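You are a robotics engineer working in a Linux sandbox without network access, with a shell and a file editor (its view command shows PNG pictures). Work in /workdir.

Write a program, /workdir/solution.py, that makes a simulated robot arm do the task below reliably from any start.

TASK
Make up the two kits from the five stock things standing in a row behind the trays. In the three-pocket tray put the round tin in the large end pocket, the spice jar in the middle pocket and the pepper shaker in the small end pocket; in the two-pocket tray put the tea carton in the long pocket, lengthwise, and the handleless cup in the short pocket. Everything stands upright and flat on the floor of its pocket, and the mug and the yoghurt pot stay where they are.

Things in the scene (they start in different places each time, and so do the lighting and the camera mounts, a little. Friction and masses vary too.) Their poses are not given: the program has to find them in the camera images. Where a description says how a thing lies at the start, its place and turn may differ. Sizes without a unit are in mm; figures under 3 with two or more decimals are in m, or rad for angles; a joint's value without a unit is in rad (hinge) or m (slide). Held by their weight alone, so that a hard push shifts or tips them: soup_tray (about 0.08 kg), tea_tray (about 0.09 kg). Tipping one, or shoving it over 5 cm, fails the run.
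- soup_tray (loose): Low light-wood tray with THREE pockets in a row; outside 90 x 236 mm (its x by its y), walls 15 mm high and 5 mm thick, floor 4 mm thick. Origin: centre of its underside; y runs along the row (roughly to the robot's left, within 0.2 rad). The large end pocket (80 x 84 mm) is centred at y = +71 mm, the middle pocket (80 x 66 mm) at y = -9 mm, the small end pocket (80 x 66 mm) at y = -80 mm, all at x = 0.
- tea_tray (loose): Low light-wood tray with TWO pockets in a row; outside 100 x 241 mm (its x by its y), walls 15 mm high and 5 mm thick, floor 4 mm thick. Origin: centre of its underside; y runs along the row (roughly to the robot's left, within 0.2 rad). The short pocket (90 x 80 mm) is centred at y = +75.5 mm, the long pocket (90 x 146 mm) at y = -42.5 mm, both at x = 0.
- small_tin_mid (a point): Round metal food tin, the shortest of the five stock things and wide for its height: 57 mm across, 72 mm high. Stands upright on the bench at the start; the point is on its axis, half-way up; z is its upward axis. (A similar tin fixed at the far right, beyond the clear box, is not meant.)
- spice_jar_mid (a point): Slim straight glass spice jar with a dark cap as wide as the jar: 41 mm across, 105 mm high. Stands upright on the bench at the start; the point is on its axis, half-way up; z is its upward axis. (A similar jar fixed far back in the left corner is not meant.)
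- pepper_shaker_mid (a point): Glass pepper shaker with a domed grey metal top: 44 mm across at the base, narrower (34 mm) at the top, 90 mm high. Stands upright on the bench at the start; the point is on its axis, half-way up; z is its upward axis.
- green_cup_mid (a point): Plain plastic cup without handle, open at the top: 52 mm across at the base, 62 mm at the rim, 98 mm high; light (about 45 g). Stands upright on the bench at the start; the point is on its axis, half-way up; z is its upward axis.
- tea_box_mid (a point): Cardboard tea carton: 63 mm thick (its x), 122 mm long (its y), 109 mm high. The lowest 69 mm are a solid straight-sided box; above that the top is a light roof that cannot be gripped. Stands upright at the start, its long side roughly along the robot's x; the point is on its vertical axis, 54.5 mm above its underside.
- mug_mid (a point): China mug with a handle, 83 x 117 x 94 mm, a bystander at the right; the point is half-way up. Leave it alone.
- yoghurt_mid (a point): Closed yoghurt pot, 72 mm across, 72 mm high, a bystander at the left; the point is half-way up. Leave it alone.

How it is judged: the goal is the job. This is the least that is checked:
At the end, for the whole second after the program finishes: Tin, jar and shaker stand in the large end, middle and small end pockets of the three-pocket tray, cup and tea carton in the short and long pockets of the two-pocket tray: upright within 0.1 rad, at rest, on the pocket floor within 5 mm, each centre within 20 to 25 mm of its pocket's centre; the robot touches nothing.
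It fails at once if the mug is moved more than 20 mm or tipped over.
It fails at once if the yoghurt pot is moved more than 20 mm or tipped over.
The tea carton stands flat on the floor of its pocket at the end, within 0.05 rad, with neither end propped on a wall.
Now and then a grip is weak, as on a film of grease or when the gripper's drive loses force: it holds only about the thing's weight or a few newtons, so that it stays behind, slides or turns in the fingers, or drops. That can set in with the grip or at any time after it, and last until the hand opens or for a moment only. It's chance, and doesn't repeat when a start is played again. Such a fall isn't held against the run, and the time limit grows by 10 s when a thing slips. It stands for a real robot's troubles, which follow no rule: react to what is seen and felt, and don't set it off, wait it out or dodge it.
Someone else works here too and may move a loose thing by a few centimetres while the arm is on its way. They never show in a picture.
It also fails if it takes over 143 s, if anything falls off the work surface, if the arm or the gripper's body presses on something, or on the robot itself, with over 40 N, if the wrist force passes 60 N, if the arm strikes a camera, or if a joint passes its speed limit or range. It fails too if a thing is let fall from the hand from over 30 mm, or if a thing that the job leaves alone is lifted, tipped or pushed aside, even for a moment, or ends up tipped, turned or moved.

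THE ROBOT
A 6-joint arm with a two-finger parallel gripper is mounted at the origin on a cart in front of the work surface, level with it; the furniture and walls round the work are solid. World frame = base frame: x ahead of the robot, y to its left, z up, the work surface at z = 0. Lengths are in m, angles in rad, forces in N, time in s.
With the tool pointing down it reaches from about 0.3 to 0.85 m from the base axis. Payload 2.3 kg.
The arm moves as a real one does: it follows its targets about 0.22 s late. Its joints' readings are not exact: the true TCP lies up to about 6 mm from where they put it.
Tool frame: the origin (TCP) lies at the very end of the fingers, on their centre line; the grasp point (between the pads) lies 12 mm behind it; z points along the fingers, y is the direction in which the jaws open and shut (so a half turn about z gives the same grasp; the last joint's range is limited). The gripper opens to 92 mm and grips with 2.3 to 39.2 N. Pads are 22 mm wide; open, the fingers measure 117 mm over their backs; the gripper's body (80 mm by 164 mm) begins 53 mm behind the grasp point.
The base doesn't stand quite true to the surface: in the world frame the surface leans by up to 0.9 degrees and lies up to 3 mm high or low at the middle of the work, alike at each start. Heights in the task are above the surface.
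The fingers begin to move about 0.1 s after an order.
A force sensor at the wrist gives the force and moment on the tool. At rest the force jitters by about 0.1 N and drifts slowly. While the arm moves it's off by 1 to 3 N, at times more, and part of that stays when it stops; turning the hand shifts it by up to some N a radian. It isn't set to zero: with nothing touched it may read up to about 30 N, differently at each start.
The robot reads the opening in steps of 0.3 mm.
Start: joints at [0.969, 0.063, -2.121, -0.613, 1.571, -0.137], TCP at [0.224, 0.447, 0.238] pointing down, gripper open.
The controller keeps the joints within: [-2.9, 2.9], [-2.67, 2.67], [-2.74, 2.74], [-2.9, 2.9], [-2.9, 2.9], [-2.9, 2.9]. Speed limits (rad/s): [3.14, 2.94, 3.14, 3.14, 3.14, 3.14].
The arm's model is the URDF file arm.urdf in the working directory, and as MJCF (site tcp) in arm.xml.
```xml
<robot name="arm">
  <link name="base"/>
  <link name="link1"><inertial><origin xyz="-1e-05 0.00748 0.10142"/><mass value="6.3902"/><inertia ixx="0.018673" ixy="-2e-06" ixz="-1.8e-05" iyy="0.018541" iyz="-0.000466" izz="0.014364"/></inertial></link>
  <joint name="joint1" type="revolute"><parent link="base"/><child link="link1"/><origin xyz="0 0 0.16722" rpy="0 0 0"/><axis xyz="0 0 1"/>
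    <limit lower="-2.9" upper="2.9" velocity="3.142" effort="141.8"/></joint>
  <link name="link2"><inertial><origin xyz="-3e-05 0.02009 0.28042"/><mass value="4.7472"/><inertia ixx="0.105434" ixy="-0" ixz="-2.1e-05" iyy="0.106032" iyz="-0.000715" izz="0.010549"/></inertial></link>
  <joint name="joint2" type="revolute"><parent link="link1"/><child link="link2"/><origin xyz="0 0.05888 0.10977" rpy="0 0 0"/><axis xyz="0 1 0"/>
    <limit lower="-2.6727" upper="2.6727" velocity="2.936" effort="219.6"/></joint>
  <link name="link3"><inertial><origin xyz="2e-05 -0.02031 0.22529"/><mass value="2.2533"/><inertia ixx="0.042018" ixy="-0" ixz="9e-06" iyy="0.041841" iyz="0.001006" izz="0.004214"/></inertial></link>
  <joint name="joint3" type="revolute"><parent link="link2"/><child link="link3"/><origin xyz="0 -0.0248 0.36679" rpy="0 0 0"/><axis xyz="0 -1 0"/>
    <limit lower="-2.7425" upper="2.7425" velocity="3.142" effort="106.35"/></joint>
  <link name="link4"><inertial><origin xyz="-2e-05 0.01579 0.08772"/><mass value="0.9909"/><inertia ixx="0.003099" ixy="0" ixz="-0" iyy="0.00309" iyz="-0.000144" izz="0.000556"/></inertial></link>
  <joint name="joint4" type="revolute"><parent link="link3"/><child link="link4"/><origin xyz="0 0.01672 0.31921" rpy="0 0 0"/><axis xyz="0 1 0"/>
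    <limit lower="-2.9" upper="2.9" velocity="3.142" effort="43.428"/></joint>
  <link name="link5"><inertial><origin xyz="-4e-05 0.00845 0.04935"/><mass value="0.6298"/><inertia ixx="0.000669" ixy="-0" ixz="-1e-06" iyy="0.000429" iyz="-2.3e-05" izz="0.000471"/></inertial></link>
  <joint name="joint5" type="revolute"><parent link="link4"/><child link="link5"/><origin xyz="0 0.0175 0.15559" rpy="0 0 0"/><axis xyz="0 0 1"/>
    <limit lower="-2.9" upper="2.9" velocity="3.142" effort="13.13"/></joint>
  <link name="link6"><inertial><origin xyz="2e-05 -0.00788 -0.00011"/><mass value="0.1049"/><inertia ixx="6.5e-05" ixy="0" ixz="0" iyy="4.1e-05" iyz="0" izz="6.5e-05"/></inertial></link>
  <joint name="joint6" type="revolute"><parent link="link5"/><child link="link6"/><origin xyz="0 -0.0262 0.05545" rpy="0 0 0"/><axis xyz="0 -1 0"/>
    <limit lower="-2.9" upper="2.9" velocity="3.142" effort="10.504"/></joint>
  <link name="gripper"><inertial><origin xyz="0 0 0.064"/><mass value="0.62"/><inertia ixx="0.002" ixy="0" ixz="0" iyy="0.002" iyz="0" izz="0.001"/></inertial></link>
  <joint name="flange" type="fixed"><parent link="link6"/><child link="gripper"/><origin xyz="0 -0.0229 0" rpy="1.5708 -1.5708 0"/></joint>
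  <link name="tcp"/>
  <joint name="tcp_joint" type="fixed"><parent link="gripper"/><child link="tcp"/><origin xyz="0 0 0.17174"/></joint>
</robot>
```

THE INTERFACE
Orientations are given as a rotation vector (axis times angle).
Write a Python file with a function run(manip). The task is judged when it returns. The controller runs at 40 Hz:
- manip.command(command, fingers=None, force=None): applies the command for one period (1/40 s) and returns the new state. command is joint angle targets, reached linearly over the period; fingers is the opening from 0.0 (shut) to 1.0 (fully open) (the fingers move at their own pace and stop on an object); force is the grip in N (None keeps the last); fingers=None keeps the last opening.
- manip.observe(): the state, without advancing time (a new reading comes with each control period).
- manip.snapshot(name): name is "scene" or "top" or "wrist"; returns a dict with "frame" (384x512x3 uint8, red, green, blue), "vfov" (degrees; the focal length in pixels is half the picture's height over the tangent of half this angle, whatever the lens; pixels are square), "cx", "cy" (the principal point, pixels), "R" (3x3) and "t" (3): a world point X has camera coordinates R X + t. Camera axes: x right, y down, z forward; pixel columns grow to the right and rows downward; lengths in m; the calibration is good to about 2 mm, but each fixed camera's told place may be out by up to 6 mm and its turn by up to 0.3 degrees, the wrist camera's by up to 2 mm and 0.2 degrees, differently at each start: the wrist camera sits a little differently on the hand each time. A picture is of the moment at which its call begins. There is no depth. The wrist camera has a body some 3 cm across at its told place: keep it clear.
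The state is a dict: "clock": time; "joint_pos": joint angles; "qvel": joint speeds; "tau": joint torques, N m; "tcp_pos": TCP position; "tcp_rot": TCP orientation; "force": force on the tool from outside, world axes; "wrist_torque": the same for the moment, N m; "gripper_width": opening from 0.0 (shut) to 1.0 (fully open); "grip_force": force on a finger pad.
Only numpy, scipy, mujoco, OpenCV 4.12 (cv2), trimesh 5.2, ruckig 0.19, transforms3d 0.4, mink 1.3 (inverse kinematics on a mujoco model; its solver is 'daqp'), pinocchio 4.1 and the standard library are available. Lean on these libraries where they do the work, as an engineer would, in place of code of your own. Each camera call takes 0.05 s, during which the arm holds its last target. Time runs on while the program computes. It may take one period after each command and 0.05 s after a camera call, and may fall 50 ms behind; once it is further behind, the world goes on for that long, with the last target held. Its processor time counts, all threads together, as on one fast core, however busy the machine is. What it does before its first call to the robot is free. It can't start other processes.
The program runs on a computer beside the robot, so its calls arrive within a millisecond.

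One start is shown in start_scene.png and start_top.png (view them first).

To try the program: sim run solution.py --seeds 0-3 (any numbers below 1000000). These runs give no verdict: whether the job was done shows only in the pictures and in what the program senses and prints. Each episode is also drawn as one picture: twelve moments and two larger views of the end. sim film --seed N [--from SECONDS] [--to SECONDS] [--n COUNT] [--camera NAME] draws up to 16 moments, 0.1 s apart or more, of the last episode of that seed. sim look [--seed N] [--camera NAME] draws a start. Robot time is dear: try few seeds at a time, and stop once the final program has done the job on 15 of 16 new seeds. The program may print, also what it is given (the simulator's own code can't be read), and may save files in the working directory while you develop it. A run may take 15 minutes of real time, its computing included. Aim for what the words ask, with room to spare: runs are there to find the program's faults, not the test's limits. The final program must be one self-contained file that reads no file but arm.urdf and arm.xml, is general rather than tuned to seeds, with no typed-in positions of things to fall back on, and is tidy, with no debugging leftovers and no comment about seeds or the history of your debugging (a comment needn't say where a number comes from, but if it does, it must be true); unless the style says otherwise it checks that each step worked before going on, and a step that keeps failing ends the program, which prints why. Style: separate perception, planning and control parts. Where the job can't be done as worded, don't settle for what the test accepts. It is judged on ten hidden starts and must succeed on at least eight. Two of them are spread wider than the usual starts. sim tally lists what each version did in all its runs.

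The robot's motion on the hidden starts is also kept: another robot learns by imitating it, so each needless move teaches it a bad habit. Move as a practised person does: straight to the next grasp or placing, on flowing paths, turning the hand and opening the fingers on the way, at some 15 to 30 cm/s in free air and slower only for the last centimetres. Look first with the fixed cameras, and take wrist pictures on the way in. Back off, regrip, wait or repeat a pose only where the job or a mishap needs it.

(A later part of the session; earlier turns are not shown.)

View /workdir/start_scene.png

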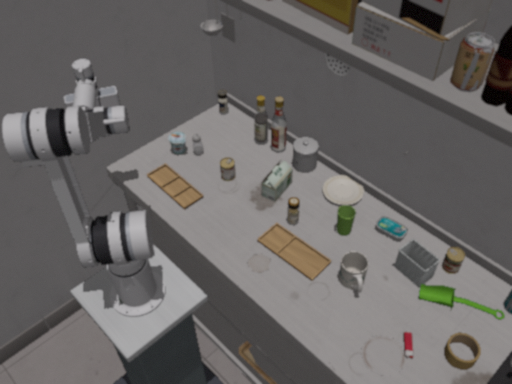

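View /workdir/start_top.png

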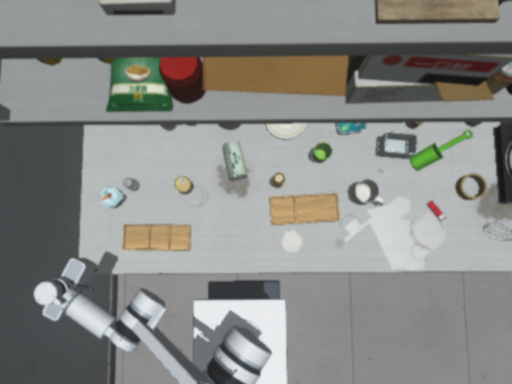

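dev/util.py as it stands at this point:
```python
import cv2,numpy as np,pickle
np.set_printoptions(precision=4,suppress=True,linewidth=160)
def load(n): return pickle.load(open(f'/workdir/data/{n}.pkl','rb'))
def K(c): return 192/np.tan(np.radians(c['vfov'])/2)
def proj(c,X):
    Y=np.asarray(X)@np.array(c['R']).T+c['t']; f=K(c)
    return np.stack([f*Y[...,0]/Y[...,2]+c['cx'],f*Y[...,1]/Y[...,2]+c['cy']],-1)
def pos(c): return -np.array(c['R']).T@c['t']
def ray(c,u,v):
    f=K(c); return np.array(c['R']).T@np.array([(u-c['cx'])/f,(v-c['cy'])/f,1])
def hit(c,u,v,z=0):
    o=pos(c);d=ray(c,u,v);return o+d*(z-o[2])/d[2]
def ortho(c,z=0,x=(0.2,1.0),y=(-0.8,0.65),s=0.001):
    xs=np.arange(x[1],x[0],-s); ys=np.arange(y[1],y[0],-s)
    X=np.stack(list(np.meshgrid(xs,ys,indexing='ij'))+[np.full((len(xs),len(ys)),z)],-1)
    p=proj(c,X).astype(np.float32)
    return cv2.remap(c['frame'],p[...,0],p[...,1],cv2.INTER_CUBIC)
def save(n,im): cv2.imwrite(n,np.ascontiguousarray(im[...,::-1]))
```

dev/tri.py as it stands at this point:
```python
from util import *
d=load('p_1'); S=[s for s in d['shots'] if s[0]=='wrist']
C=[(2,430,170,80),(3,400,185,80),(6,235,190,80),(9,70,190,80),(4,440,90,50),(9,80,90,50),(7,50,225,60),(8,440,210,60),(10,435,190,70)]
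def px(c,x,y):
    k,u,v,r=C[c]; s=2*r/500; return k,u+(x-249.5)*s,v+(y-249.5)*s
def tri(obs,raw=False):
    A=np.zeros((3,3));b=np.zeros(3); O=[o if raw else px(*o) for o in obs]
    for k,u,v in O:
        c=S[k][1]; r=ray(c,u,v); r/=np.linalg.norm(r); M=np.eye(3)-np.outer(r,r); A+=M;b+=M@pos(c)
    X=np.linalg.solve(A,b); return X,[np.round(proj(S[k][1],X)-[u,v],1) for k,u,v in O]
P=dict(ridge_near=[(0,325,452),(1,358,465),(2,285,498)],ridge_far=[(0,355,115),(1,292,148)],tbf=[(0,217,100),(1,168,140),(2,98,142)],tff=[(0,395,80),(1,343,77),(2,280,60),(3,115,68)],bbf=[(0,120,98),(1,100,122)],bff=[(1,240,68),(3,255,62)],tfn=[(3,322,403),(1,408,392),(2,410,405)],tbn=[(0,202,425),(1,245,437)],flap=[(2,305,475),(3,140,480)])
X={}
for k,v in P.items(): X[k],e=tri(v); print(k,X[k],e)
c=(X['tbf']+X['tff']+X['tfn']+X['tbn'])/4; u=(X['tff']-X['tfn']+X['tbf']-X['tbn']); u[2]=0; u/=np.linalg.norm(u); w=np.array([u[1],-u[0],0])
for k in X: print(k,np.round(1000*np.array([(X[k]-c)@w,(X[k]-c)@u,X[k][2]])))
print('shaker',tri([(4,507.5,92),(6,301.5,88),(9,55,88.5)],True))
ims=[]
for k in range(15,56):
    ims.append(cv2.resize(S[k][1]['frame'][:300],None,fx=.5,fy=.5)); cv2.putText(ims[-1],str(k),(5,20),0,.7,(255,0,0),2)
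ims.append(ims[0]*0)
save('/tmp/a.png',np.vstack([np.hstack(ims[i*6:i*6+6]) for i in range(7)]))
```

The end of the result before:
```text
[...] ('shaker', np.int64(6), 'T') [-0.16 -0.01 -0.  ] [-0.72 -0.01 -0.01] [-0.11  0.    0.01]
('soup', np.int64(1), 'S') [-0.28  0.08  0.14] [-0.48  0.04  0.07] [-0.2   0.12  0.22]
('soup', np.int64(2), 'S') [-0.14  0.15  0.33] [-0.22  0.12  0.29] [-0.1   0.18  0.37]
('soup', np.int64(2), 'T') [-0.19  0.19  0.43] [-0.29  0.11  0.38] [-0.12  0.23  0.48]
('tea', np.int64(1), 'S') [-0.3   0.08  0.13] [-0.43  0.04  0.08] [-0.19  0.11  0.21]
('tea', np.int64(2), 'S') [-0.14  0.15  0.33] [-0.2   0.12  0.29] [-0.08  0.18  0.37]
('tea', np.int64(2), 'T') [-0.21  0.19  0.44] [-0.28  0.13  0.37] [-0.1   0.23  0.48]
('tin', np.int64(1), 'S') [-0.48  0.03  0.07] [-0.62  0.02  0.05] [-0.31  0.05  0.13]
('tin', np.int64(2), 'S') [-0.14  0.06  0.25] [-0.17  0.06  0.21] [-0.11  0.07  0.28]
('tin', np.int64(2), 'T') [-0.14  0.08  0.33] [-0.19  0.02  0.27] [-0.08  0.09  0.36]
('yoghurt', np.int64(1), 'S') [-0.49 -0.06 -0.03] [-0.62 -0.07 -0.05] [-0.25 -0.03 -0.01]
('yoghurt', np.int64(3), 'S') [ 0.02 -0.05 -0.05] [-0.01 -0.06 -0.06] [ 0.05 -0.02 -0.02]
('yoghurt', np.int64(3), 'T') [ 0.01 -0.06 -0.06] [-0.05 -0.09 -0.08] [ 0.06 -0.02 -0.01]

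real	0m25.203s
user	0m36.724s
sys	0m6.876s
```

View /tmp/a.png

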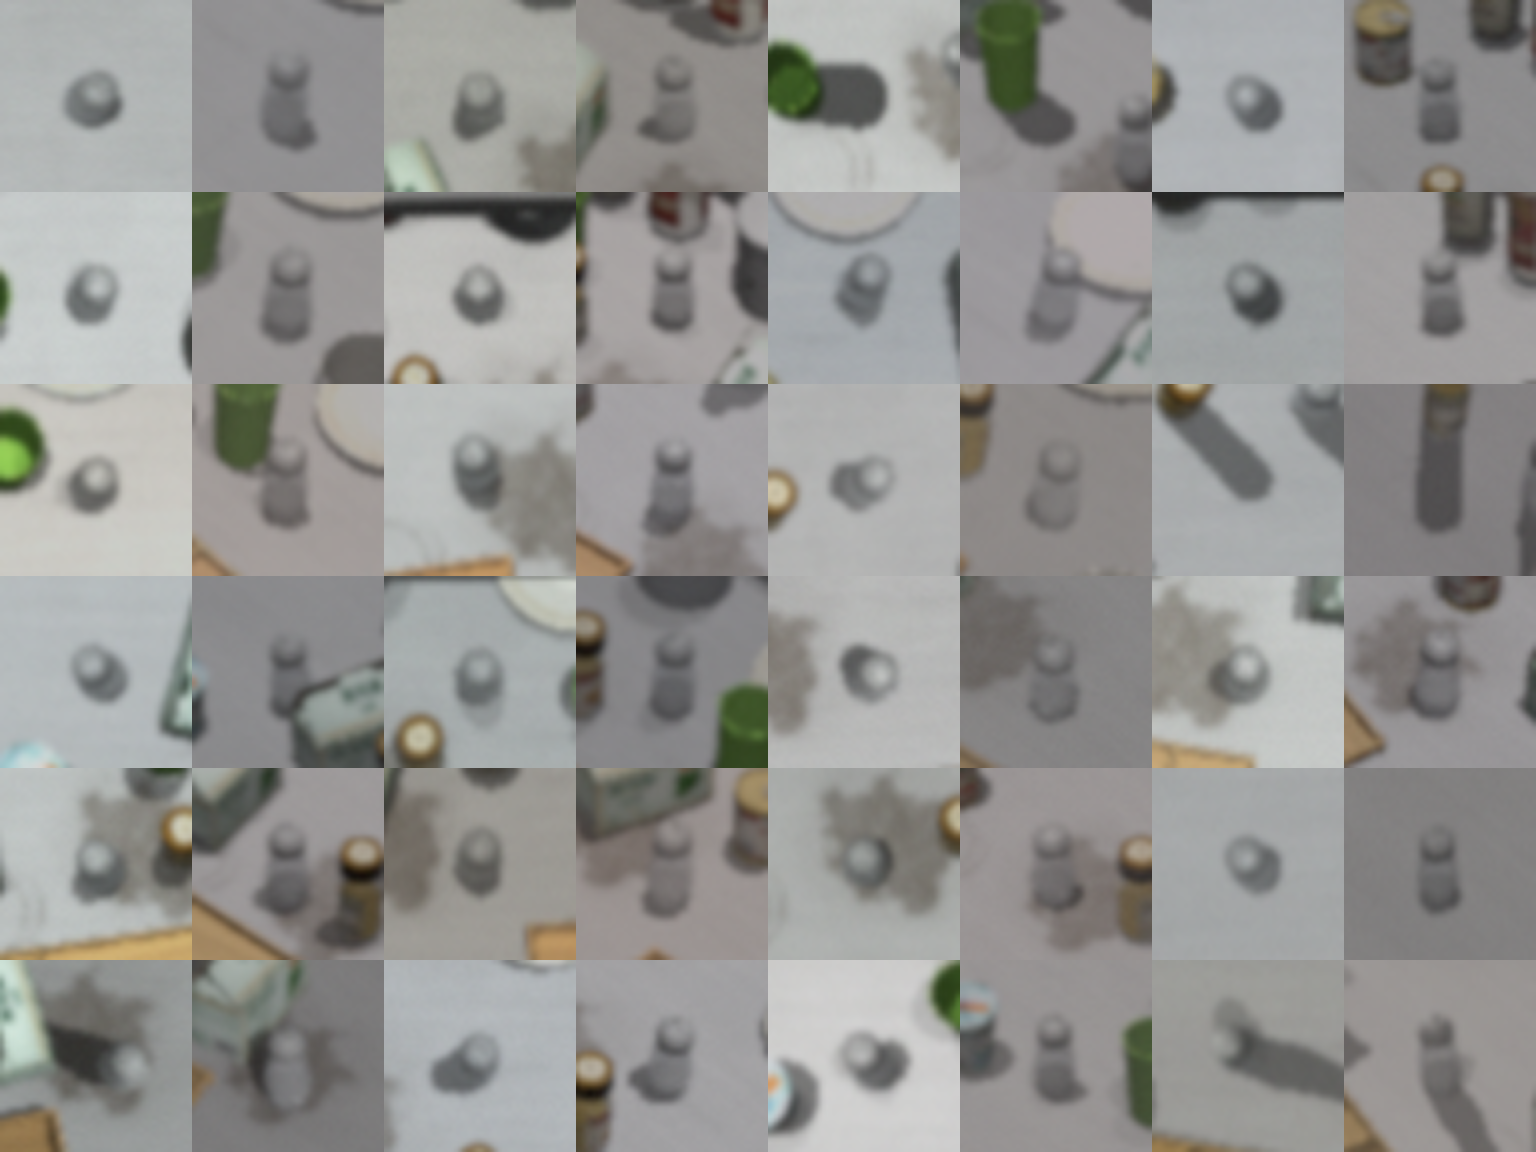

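```bash
cd /workdir/dev; cat > p0_head.py <<'E'
"""Make up the two kits: five stock things go from the bench into the pockets of two trays.

Perception matches shape models (edges and colours) in calibrated pictures, planning chooses
grasps and paths that keep the hand clear of everything seen, and control plays the paths,
looks through the wrist camera on the way and checks every step.
"""
import itertools
from dataclasses import dataclass, field, replace

import cv2
import mink
import mujoco
import numpy as np
import ruckig
import trimesh
from scipy.spatial.transform import Rotation

cv2.setNumThreads(1)

MM = 0.001
DT = 1 / 40
UP = np.array([0.0, 0.0, 1.0])


class Failure(Exception):
    """The job cannot go on; the message says why."""


def about_z(angle):
    c, s = np.cos(angle), np.sin(angle)
    return np.array([[c, -s, 0], [s, c, 0], [0, 0, 1]])


def unit(v):
    return v / (np.linalg.norm(v, axis=-1, keepdims=True) + 1e-12)


def grid(xs, ys, zs=(0.0,)):
    return np.stack(np.meshgrid(xs, ys, zs, indexing="ij"), -1).reshape(-1, 3)


def span(half, step):
    """Evenly spaced values from -half to half, zero among them."""
    n = round(half / step)
    return np.arange(-n, n + 1) * step


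def circle(radius, z, n=24):
    """A level ring of points; sizes in mm, result in m."""
    a = np.arange(n) * 2 * np.pi / n
    return np.c_[radius * np.cos(a), radius * np.sin(a), np.full(n, z)] * MM


def oblong(half_x, half_y, z, x=0, y=0):
    """The corners of a level rectangle; sizes in mm, result in m."""
    return (np.array([[1, -1, 0], [1, 1, 0], [-1, 1, 0], [-1, -1, 0]]) * [half_x, half_y, 0] + [x, y, z]) * MM


E
cat > p1_per.py <<'E'
# =============================================================================================
# Perception
# =============================================================================================

# Paints as log ratios to the bench's colour: brightness, red over green, yellow over blue.
WOOD, GREEN, GOLD = (-0.2, 0.17, 0.40), (-0.7, -0.26, 0.43), (-0.15, 0.08, 0.31)
TIN_LABEL, SPICE, BLACK = (-0.5, 0.03, 0.08), (-0.45, 0.06, 0.14), (-1.0, 0.08, 0.16)
OCHRE, CREAM, MINT = (-0.4, 0.15, 0.36), (0.0, 0.05, 0.17), (-0.2, -0.055, 0.02)
CHINA, POT, FOIL = (-0.3, 0.0, 0.03), (-0.5, -0.06, -0.03), (0.0, -0.06, -0.06)
GLASS, COLLAR, STEEL, SHINE = (-0.28, 0, 0), (-0.55, 0, 0), (-0.28, 0, 0), (-0.1, 0, 0)


class Shape:
    """A solid skinned over rings of points, sampled as edge pieces and painted patches."""

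    def __init__(self, rings, paints, lines=(), spacing=8 * MM, shaded=False):
        count = len(rings[0])
        index = np.arange(len(rings) * count).reshape(-1, count)
        ahead = np.roll(index, -1, axis=1)
        faces = np.stack([index[:-1], ahead[:-1], ahead[1:], index[:-1], ahead[1:], index[1:]], -1)
        mesh = trimesh.Trimesh(np.vstack(rings), faces.reshape(-1, 3))
        solid = mesh.nondegenerate_faces()
        paint = np.repeat(paints, 2 * count, axis=0)[solid]
        mesh.update_faces(solid)
        self.hull = np.array(mesh.convex_hull.vertices)
        self.height = self.hull[:, 2].max()
        self.shaded = shaded

        pair, angle = mesh.face_adjacency, mesh.face_adjacency_angles
        marked = (angle > 0.7) | (np.abs(paint[pair[:, 0]] - paint[pair[:, 1]]).max(1) > 0.25)
        keep = marked | (angle > 0.02)
        edges = list(zip(mesh.vertices[mesh.face_adjacency_edges[keep]], mesh.face_normals[pair[keep]], marked[keep]))
        edges += [(np.array(line) * MM, (UP, UP), True) for line in lines]
        pieces = []
        for (a, b), normals, mark in edges:
            n = max(1, round(np.linalg.norm(b - a) / spacing))
            pieces += [(a + (b - a) * (i + 0.5) / n, (b - a) / n, normals, mark) for i in range(n)]
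        self.edge_at, self.edge_along, self.edge_normals, self.edge_marked = map(np.array, zip(*pieces))

        self.patch_at, face = trimesh.sample.sample_surface(mesh, 220, seed=0)
        self.patch_normal, self.patch_paint = mesh.face_normals[face], paint[face].astype(np.float32)

    def edges(self, eye):
        """Outline and crease pieces seen from a point given in the shape's frame."""
        front = np.einsum("nij,nj->ni", self.edge_normals, eye - self.edge_at) > 0
        seen = (front[:, 0] != front[:, 1]) | (self.edge_marked & front[:, 0])
        return self.edge_at[seen], self.edge_along[seen]

    def patches(self, eye):
        """Patches seen from a point: places, paints and how squarely they face it."""
        facing = (unit(eye - self.patch_at) * self.patch_normal).sum(1)
        seen = facing > 0.25
        return self.patch_at[seen], self.patch_paint[seen], facing[seen].astype(np.float32)


def round_shape(profile, paints, **options):
    return Shape([circle(*point) for point in profile], paints, **options)


def tray_shape(width, length, dividers):
    rings = [oblong(0, 0, 0), oblong(width / 2, length / 2, 0), oblong(width / 2, length / 2, 15), oblong(0, 0, 15)]
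    lines = [((5 - width / 2, y + side, 15), (width / 2 - 5, y + side, 15)) for y in dividers for side in (-2.5, 2.5)]
    return Shape(rings, [WOOD] * 3, lines, spacing=12 * MM)


@dataclass(eq=False)
class Thing:
    """Something on the bench. Its pose is that of the centre of its underside."""
    name: str
    shape: Shape
    yaws: tuple = (0.0,)                  # turns to try in a search; one for a round thing
    dividers: tuple = ()                  # trays: y of the walls between the pockets
    pos: np.ndarray = field(default_factory=lambda: np.zeros(3))
    rot: np.ndarray = field(default_factory=lambda: np.eye(3))

    @property
    def is_round(self):
        return len(self.yaws) == 1

    @property
    def middle(self):
        return self.pos + self.rot[:, 2] * self.shape.height / 2

    @property
    def lean(self):
        return np.arccos(np.clip(self.rot[2, 2], -1, 1))

    def to_world(self, points):
        return points @ self.rot.T + self.pos

    def to_local(self, points):
        return (points - self.pos) @ self.rot

    def hull(self):
        return self.to_world(self.shape.hull)

    def take_pose(self, other):
        self.pos, self.rot = other.pos, other.rot


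def make_things():
    """Everything to be found, the most distinctive first."""
    tray_yaws, carton_yaws = tuple(span(0.3, 0.1)), tuple(span(0.9, 0.15) - np.pi / 2)
    carton = [oblong(0, 0, 0), oblong(30, 59, 0), oblong(30, 59, 68.5), oblong(1, 54, 108, x=-11), oblong(0, 0, 108, x=-11)]
    things = [
        Thing("tea tray", tray_shape(100, 241, [33]), tray_yaws, (33 * MM,)),
        Thing("soup tray", tray_shape(90, 236, [26.5, -44.5]), tray_yaws, (26.5 * MM, -44.5 * MM)),
        Thing("cup", round_shape([(0, 0), (26, 0), (31, 98), (0, 98)], [GREEN] * 3)),
        Thing("tin", round_shape([(0, 0), (28.5, 0), (28.5, 72), (0, 72)], [GOLD, TIN_LABEL, GOLD], shaded=True)),
        Thing("jar", round_shape([(0, 0), (20.5, 0), (20.5, 84), (20.5, 105), (12, 105), (0, 105)],
                                 [SPICE, SPICE, BLACK, OCHRE, CREAM], shaded=True)),
        Thing("carton", Shape(carton, [MINT] * 4), carton_yaws),
        Thing("yoghurt", round_shape([(0, 0), (28, 0), (33, 68), (36, 70), (0, 72)], [POT, POT, POT, FOIL], shaded=True)),
        Thing("mug", round_shape([(0, 0), (39, 0), (41.5, 94), (0, 94)], [CHINA] * 3)),
        Thing("shaker", round_shape([(0, 0), (22, 0), (22, 20), (17, 64), (17, 76), (14, 84), (8, 89), (0, 90)],
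                                    [GLASS, GLASS, GLASS, COLLAR, STEEL, SHINE, SHINE], shaded=True)),
    ]
    return {thing.name: thing for thing in things}


class View:
    """A calibrated picture, as maps of colour and of edge direction."""

    BENCH = grid(np.arange(0.27, 0.75, 0.02), np.arange(-0.5, 0.55, 0.02))

    def __init__(self, shot, halve=False, hidden=()):
        frame = shot["frame"]
        self.R, self.t = np.array(shot["R"]), np.array(shot["t"])
        self.focal = len(frame) / 2 / np.tan(np.radians(shot["vfov"]) / 2)
        self.centre = np.array([shot["cx"], shot["cy"]])
        if halve:
            frame = cv2.pyrDown(frame.astype(np.float32))
            self.focal, self.centre = self.focal / 2, self.centre / 2
        else:
            frame = cv2.GaussianBlur(frame.astype(np.float32), (0, 0), 0.7)
        self.open = np.ones(frame.shape[:2], np.uint8)
        for points in hidden:
            self.blank(self.open, points)

        bench = self.sample(np.dstack([frame, self.open]), self.BENCH)[0]
        bench = bench[bench[:, 3] > 0.99, :3] + 1
        tint = np.log(bench[:, 0] / bench[:, 2]) + 2 * np.abs(np.log(bench[:, 0] / bench[:, 1]))
        plain = bench[tint <= np.percentile(tint, 25) + 0.1] if len(bench) > 20 else frame.reshape(-1, 3)
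        white = np.median(plain, axis=0)
        logs = cv2.log(cv2.transform(frame, np.c_[np.diag(1 / white), [0.1] * 3] / 1.1))
        self.colour = cv2.transform(logs, np.array([[1 / 3, 1 / 3, 1 / 3], [1, -1, 0], [0.5, 0.5, -1]]))

        # Changes of tint weigh more than changes of brightness, which shadows make too.
        gx, gy = (cv2.Sobel(self.colour, -1, dx, 1 - dx, scale=1 / 8) for dx in (1, 0))
        xx, yy, xy = (cv2.transform(g, np.array([[1.0, 9.0, 6.0]])) for g in (gx * gx, gy * gy, gx * gy))
        self.tensor = cv2.merge([xx, yy, xy])
        strength = xx + yy + EDGE_FLOOR ** 2
        self.direction = cv2.merge([(xx - yy) / strength, 2 * xy / strength])

    @property
    def eye(self):
        return -self.R.T @ self.t

    def shift(self, offset):
        """Correct the calibration so that everything appears moved by an offset."""
        self.t = self.t - self.R @ offset

    def project(self, points):
        seen = points @ self.R.T + self.t
        return self.focal * seen[..., :2] / np.maximum(seen[..., 2:], 0.01) + self.centre

    def blank(self, mask, points):
        outline = cv2.convexHull(self.project(points).round().astype(np.int32))
        cv2.fillConvexPoly(mask, outline, 0)
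        cv2.polylines(mask, [outline], True, 0, 3)

    def mask(self, others):
        """1 where neither the hand nor one of the other things fills the picture."""
        mask = self.open.copy()
        for other in others:
            self.blank(mask, other.hull())
        return mask.astype(np.float32)

    def pixels(self, points, offsets):
        """Columns and rows of the points, once for each offset."""
        a = (points @ self.R.T + self.t).astype(np.float32)
        b = (offsets @ self.R.T).astype(np.float32)
        scale = np.float32(self.focal) / np.maximum(a[:, 2] + b[:, 2:], np.float32(0.01))
        return [(a[:, i] + b[:, i:i + 1]) * scale + np.float32(self.centre[i]) for i in (0, 1)]

    def sample(self, image, points):
        return cv2.remap(image, *self.pixels(points, np.zeros((1, 3))), cv2.INTER_LINEAR)

    def edges_of(self, thing):
        """The thing's visible edge pieces: world points, normals in the picture, lengths in pixels."""
        at, along = thing.shape.edges(thing.to_local(self.eye))
        step = self.project(thing.to_world(at + along / 2)) - self.project(thing.to_world(at - along / 2))
        return thing.to_world(at), unit(step[:, ::-1] * [1, -1]), np.linalg.norm(step, axis=1)


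EDGE_FLOOR = 0.03


def weighted(values, weights):
    return np.einsum("ij,ij->i", values, weights)


def match(view, mask, thing, offsets=np.zeros((1, 3)), least_seen=0.5):
    """How well the picture shows the thing moved by each offset (about 1 at best), and the share of it in sight."""
    at, normal, length = view.edges_of(thing)
    pixels = view.pixels(at, offsets)
    weight = cv2.remap(mask, *pixels, cv2.INTER_NEAREST) * (length / length.sum()).astype(np.float32)
    found = cv2.remap(view.direction, *pixels, cv2.INTER_LINEAR)
    nx, ny = normal.T.astype(np.float32)
    seen = weight.sum(1)
    edges = weighted(found[..., 0] * (nx * nx - ny * ny) + found[..., 1] * (2 * nx * ny), weight)
    edges /= np.maximum(seen, least_seen)

    at, paint, facing = thing.shape.patches(thing.to_local(view.eye))
    pixels = view.pixels(thing.to_world(at), offsets)
    weight = cv2.remap(mask, *pixels, cv2.INTER_NEAREST) * (facing / facing.sum())
    weight /= np.maximum(weight.sum(1, keepdims=True), 0.05)
    light, red, yellow = cv2.split(cv2.remap(view.colour, *pixels, cv2.INTER_LINEAR))
    spread = 0.035 + 0.45 * np.hypot(paint[:, 1], paint[:, 2])
    tint = weighted(1 / (1 + (2 * (red - paint[:, 1]) ** 2 + (yellow - paint[:, 2]) ** 2) / spread ** 2), weight)
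    score = edges + 0.6 * (tint - 0.7)
    if thing.shape.shaded:
        light -= weighted(light, weight)[:, None]
        model = paint[:, 0] - np.einsum("ij,j->i", weight, paint[:, 0])[:, None]
        scale = np.sqrt((weighted(light * light, weight) + 0.002) * (weighted(model * model, weight) + 0.002))
        score += 0.4 * (weighted(light * model, weight) / scale - 0.4)
    return score, seen


def fit(sights, thing, freedom, reach=(3, 2, 2)):
    """Pull the thing's edges onto the nearest ones in the pictures.

    sights are (view, mask) pairs. Each row of freedom is a way the thing may move: a shift and a turn
    about its middle, as large as is plausible. Returns the moved copy and what is left of each doubt.
    """
    thing = replace(thing)
    freedom = np.asarray(freedom, float)
    total = np.zeros(len(freedom))
    for pixels in reach:
        hessian, gradient = np.eye(len(freedom)), -total
        for view, mask in sights:
            at, normal, length = view.edges_of(thing)
            steps = span(pixels + 0.5, 0.5)
            centre = view.project(at)
            probe = (centre[:, None] + steps[:, None] * normal[:, None]).astype(np.float32)
            xx, yy, xy = cv2.split(cv2.remap(view.tensor, probe, None, cv2.INTER_LINEAR))
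            nx, ny = normal.T[:, :, None]
            across = np.sqrt(np.maximum((xx - yy) * (nx * nx - ny * ny) + 4 * xy * nx * ny, 0))
            inner = across[:, 1:-1]
            peaks = np.where((inner >= across[:, :-2]) & (inner >= across[:, 2:]), inner, 0)
            k = (peaks * np.exp(-0.5 * (steps[1:-1] / pixels) ** 2)).argmax(1)
            rows = np.arange(len(k))
            peak = peaks[rows, k]
            around = np.stack([across[rows, k + i] for i in range(3)], 1) ** 4 + 1e-12
            miss = steps[k + 1] + 0.5 * (around[:, 2] - around[:, 0]) / around.sum(1)
            weight = cv2.remap(mask, probe, None, cv2.INTER_NEAREST).min(1) * np.minimum(length, 4) / 4
            weight *= peak ** 2 / (peak ** 2 + EDGE_FLOOR ** 2) / (1 + (2 * miss / pixels) ** 2) ** 2
            motion = freedom[:, None, :3] + np.cross(freedom[:, None, 3:], at - thing.middle)
            jacobian = 100 * ((view.project(at + motion / 100) - centre) * normal).sum(-1)
            hessian = hessian + (jacobian * weight) @ jacobian.T
            gradient = gradient + (jacobian * weight) @ miss
        step = np.linalg.solve(hessian, gradient)
        total = total + step
        twist, middle = step @ freedom, thing.middle
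        thing.rot = Rotation.from_rotvec(twist[3:]).as_matrix() @ thing.rot
        thing.pos = middle + twist[:3] - thing.rot[:, 2] * thing.shape.height / 2
    return thing, np.sqrt(np.diag(np.linalg.inv(hessian)))


def on_bench(thing, rise=0.0):
    """The ways a standing thing may move."""
    return np.diag([10 * MM, 10 * MM, rise, 0, 0, 0 if thing.is_round else 0.1])[[0, 1, 2, 5]]


def footprint(thing):
    """The thing's outline from above as a rounded box: centre, axes, half sizes, corner radius."""
    if thing.is_round and abs(thing.rot[2, 2]) > 0.99:
        return thing.middle[:2], np.eye(2), np.zeros(2), thing.shape.hull[:, 0].max()
    centre, size, angle = cv2.minAreaRect(thing.hull()[:, :2].astype(np.float32))
    return np.array(centre), about_z(np.radians(angle))[:2, :2], np.array(size) / 2, 0.0


def gap(outline, points):
    """Level distance from a rounded box to points; negative inside it."""
    centre, axes, half, radius = outline
    beyond = np.abs((points[..., :2] - centre) @ axes) - half
    x, y = beyond[..., 0], beyond[..., 1]
    return np.hypot(np.maximum(x, 0), np.maximum(y, 0)) + np.minimum(np.maximum(x, y), 0) - radius


def search(sights, thing, places, rotations, others=(), tile=0.2):
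    """The best match among the given places of the thing's middle and turns: (score, moved copy)."""
    girth = np.abs(thing.shape.hull[:, 0]).max()
    for other in others:
        places = places[gap(footprint(other), places) > girth - 12 * MM]
    best = -np.inf, thing
    tiles = np.floor((places[:, :2] - places[:, :2].min(0, initial=9)) / tile) @ [1, 100]
    for key, rot in itertools.product(np.unique(tiles), rotations):
        part = places[tiles == key]
        centre = part.mean(0)
        trial = replace(thing, rot=rot, pos=centre - rot[:, 2] * thing.shape.height / 2)
        scores = np.mean([match(view, mask, trial, part - centre)[0] for view, mask in sights], axis=0)
        if scores.max() > best[0]:
            best = scores.max(), replace(trial, pos=trial.pos + part[scores.argmax()] - centre)
    return best


def survey(top, scene, things):
    """Find every thing standing on the bench in the pictures of the two fixed cameras."""
    found = []
    for thing in things.values():
        sights = [(view, view.mask(found)) for view in (top, scene)]
        x0, x1, y0, y1 = (0.3, 0.58, -0.42, 0.45) if thing.dividers else (0.3, 0.76, -0.62, 0.56)
        step = 5 * MM if thing.is_round else 9 * MM
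        places = grid(np.arange(x0, x1, step), np.arange(y0, y1, step), [thing.shape.height / 2])
        _, guess = search(sights if found else sights[:1], thing, places, map(about_z, thing.yaws), found)
        if thing.dividers:
            # The two cameras are told a little wrong: make them agree on the trays.
            above = fit(sights[:1], guess, on_bench(thing))[0]
            near = above.middle + grid(span(0.021, 0.003), span(0.021, 0.003))
            aside = fit(sights[1:], search(sights[1:], above, near, [above.rot])[1], on_bench(thing))[0]
            error = (above.pos - aside.pos) / (2 + 2 * len(found))
            top.shift(-error)
            scene.shift(error)
            guess = replace(above, pos=above.pos - error)
        thing.take_pose(fit(sights, guess, on_bench(thing), reach=(2, 1.5))[0])
        score = np.mean([match(view, mask, thing)[0] for view, mask in sights])
        thing.score = score
        if score < -0.2:
            raise Failure(f"the {thing.name} is not to be seen")
        found.append(thing)


E
cat > mk.sh <<'E'
cd /workdir/dev; cat p0_head.py p1_per.py $(ls p2_plan.py p3_ctl.py 2>/dev/null) > sol.py
E
cat > t3.py <<'E'
from util import *
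from sol import *
import time,sys
def draw(im,v,th,s,col=(255,0,0)):
    for u in v.project(v.edges_of(th)[0]): cv2.circle(im,tuple((((u*s+(s-1)/2))*16).round().astype(int)),16,col,-1,cv2.LINE_AA,4)
COL=dict(tin=(255,255,0),jar=(0,0,255),shaker=(255,0,255),cup=(0,255,0),yoghurt=(255,128,0),mug=(0,0,0)); COL['tea tray']=(0,255,255)
if __name__=='__main__':
  ims=[]; a0,a1=int(sys.argv[1]),int(sys.argv[2])
  for i in range(a0,a1):
    d=load(f's_{i}'); th=make_things(); t0=time.process_time(); T,S=View(d['top']),View(d['scene']); survey(T,S,th); dt=time.process_time()-t0
    s=th['shaker']; o=[t for t in th.values() if t is not s]; sights=[(v,v.mask(o)) for v in(T,S)]
    pl=grid(np.arange(.3,.76,.005),np.arange(-.62,.56,.005),[.045]); pl=pl[np.linalg.norm(pl-s.middle,axis=1)>.04]
    s2=search(sights,s,pl,[np.eye(3)],o)
    print(i,'%.2fs'%dt,' '.join('%s %.2f'%(t.name,t.score) for t in th.values()),'2nd %.2f'%s2[0],s2[1].pos[:2],s.pos[:2])
    a=cv2.resize(d['top']['frame'],None,fx=1.5,fy=1.5,interpolation=cv2.INTER_CUBIC)
    for t in th.values(): draw(a,T,t,1.5,COL.get(t.name,(255,0,0)))
    ims.append(a[150:405,105:645]); cv2.putText(ims[-1],str(i),(5,20),0,.7,(255,255,0),2)
  save('/tmp/a.png',np.vstack([np.hstack(ims[i*3:i*3+3]) for i in range(len(ims)//3)]))
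E
sh mk.sh; export OPENBLAS_NUM_THREADS=1; python t3.py 0 24
```

View /tmp/a.png

```text
0 1.24s tea tray 0.89 soup tray 0.87 cup 0.83 tin 0.88 jar 0.83 carton 0.55 yoghurt 0.63 mug 0.72 shaker 0.72 2nd 0.30 [0.57  0.175] [ 0.5857 -0.2551]
1 1.20s tea tray 0.93 soup tray 0.89 cup 0.90 tin 0.86 jar 0.77 carton 0.56 yoghurt 0.60 mug 0.74 shaker 0.65 2nd 0.25 [ 0.34  -0.525] [0.6511 0.1154]
2 1.20s tea tray 1.00 soup tray 0.97 cup 0.89 tin 0.90 jar 0.83 carton 0.65 yoghurt 0.57 mug 0.77 shaker 0.58 2nd 0.42 [ 0.5   -0.515] [0.6139 0.0338]
3 1.22s tea tray 0.97 soup tray 0.89 cup 0.89 tin 0.97 jar 0.93 carton 0.53 yoghurt 0.59 mug 0.79 shaker 0.81 2nd 0.30 [ 0.48  -0.485] [0.6451 0.1757]
4 1.23s tea tray 0.92 soup tray 0.86 cup 0.82 tin 1.02 jar 0.77 carton 0.64 yoghurt 0.55 mug 0.82 shaker 0.78 2nd 0.43 [ 0.545 -0.445] [ 0.6046 -0.2695]
5 1.19s tea tray 0.93 soup tray 0.79 cup 0.80 tin 0.85 jar 0.62 carton 0.62 yoghurt 0.62 mug 0.75 shaker 0.78 2nd 0.30 [ 0.505 -0.43 ] [0.6963 0.0763]
6 1.19s tea tray 0.87 soup tray 0.86 cup 0.84 tin 0.94 jar 0.77 carton 0.59 yoghurt 0.52 mug 0.74 shaker 0.67 2nd 0.38 [ 0.52 -0.46] [ 0.6698 -0.1851]
7 1.14s tea tray 0.90 soup tray 0.88 cup 0.80 tin 0.94 jar 0.91 carton 0.64 yoghurt 0.55 mug 0.84 shaker 0.81 2nd 0.27 [ 0.455 -0.61 ] [0.676  0.1808]
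8 1.07s tea tray 0.93 soup tray 0.85 cup 0.84 tin 0.88 jar 0.80 carton 0.61 yoghurt 0.68 mug 0.75 shaker 0.78 2nd 0.25 [ 0.57 -0.48] [ 0.6356 -0.18  ]
9 1.12s tea tray 0.93 soup tray 0.87 cup 0.89 tin 0.87 jar 0.77 carton 0.64 yoghurt 0.66 mug 0.77 shaker 0.67 2nd 0.39 [ 0.51  -0.495] [0.6062 0.0904]
10 1.03s tea tray 0.95 soup tray 0.87 cup 0.88 tin 0.87 jar 0.87 carton 0.62 yoghurt 0.60 mug 0.69 shaker 0.63 2nd 0.32 [ 0.485 -0.45 ] [ 0.6048 -0.2638]
11 1.13s tea tray 1.00 soup tray 0.97 cup 0.94 tin 0.95 jar 0.80 carton 0.62 yoghurt 0.62 mug 0.72 shaker 0.45 2nd 0.44 [ 0.6  -0.33] [ 0.5198 -0.2779]
12 1.18s tea tray 0.91 soup tray 0.89 cup 0.88 tin 0.91 jar 0.83 carton 0.63 yoghurt 0.60 mug 0.75 shaker 0.77 2nd 0.28 [ 0.495 -0.465] [0.6168 0.2504]
13 1.26s tea tray 1.00 soup tray 0.91 cup 0.94 tin 0.91 jar 0.87 carton 0.64 yoghurt 0.69 mug 0.79 shaker 0.77 2nd 0.41 [ 0.535 -0.4  ] [ 0.6765 -0.0795]
14 1.26s tea tray 0.90 soup tray 0.83 cup 0.87 tin 0.85 jar 0.85 carton 0.61 yoghurt 0.59 mug 0.70 shaker 0.61 2nd 0.45 [0.3  0.36] [ 0.5524 -0.0801]
15 1.24s tea tray 0.96 soup tray 0.88 cup 0.84 tin 0.86 jar 0.72 carton 0.51 yoghurt 0.53 mug 0.85 shaker 0.61 2nd 0.29 [ 0.505 -0.52 ] [ 0.5498 -0.0448]
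16 1.17s tea tray 0.96 soup tray 0.90 cup 0.83 tin 0.93 jar 0.83 carton 0.63 yoghurt 0.68 mug 0.80 shaker 0.72 2nd 0.42 [ 0.485 -0.445] [0.5522 0.0607]
17 1.24s tea tray 0.96 soup tray 0.91 cup 0.80 tin 0.91 jar 0.78 carton 0.62 yoghurt 0.62 mug 0.74 shaker 0.57 2nd 0.26 [ 0.41  -0.485] [ 0.5451 -0.0692]
18 1.22s tea tray 0.93 soup tray 0.84 cup 0.82 tin 0.80 jar 0.87 carton 0.59 yoghurt 0.60 mug 0.77 shaker 0.58 2nd 0.27 [ 0.515 -0.435] [0.5555 0.0396]
19 1.24s tea tray 0.95 soup tray 0.88 cup 0.87 tin 0.90 jar 0.83 carton 0.62 yoghurt 0.67 mug 0.80 shaker 0.83 2nd 0.29 [ 0.515 -0.475] [0.5751 0.3062]
20 1.27s tea tray 0.97 soup tray 0.99 cup 0.86 tin 0.87 jar 0.77 carton 0.56 yoghurt 0.45 mug 0.69 shaker 0.34 2nd 0.36 [0.63 0.36] [ 0.5405 -0.0288]
21 1.20s tea tray 0.97 soup tray 0.90 cup 0.84 tin 0.68 jar 0.86 carton 0.70 yoghurt 0.62 mug 0.83 shaker 0.57 2nd 0.32 [ 0.525 -0.33 ] [ 0.6306 -0.0995]
22 1.27s tea tray 0.87 soup tray 0.78 cup 0.81 tin 0.89 jar 0.63 carton 0.57 yoghurt 0.61 mug 0.83 shaker 0.82 2nd 0.25 [0.32  0.355] [0.6262 0.2961]
23 1.27s tea tray 0.98 soup tray 0.96 cup 0.85 tin 0.84 jar 0.83 carton 0.63 yoghurt 0.58 mug 0.57 shaker 0.55 2nd 0.36 [ 0.585 -0.1  ] [0.5459 0.2703]
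```

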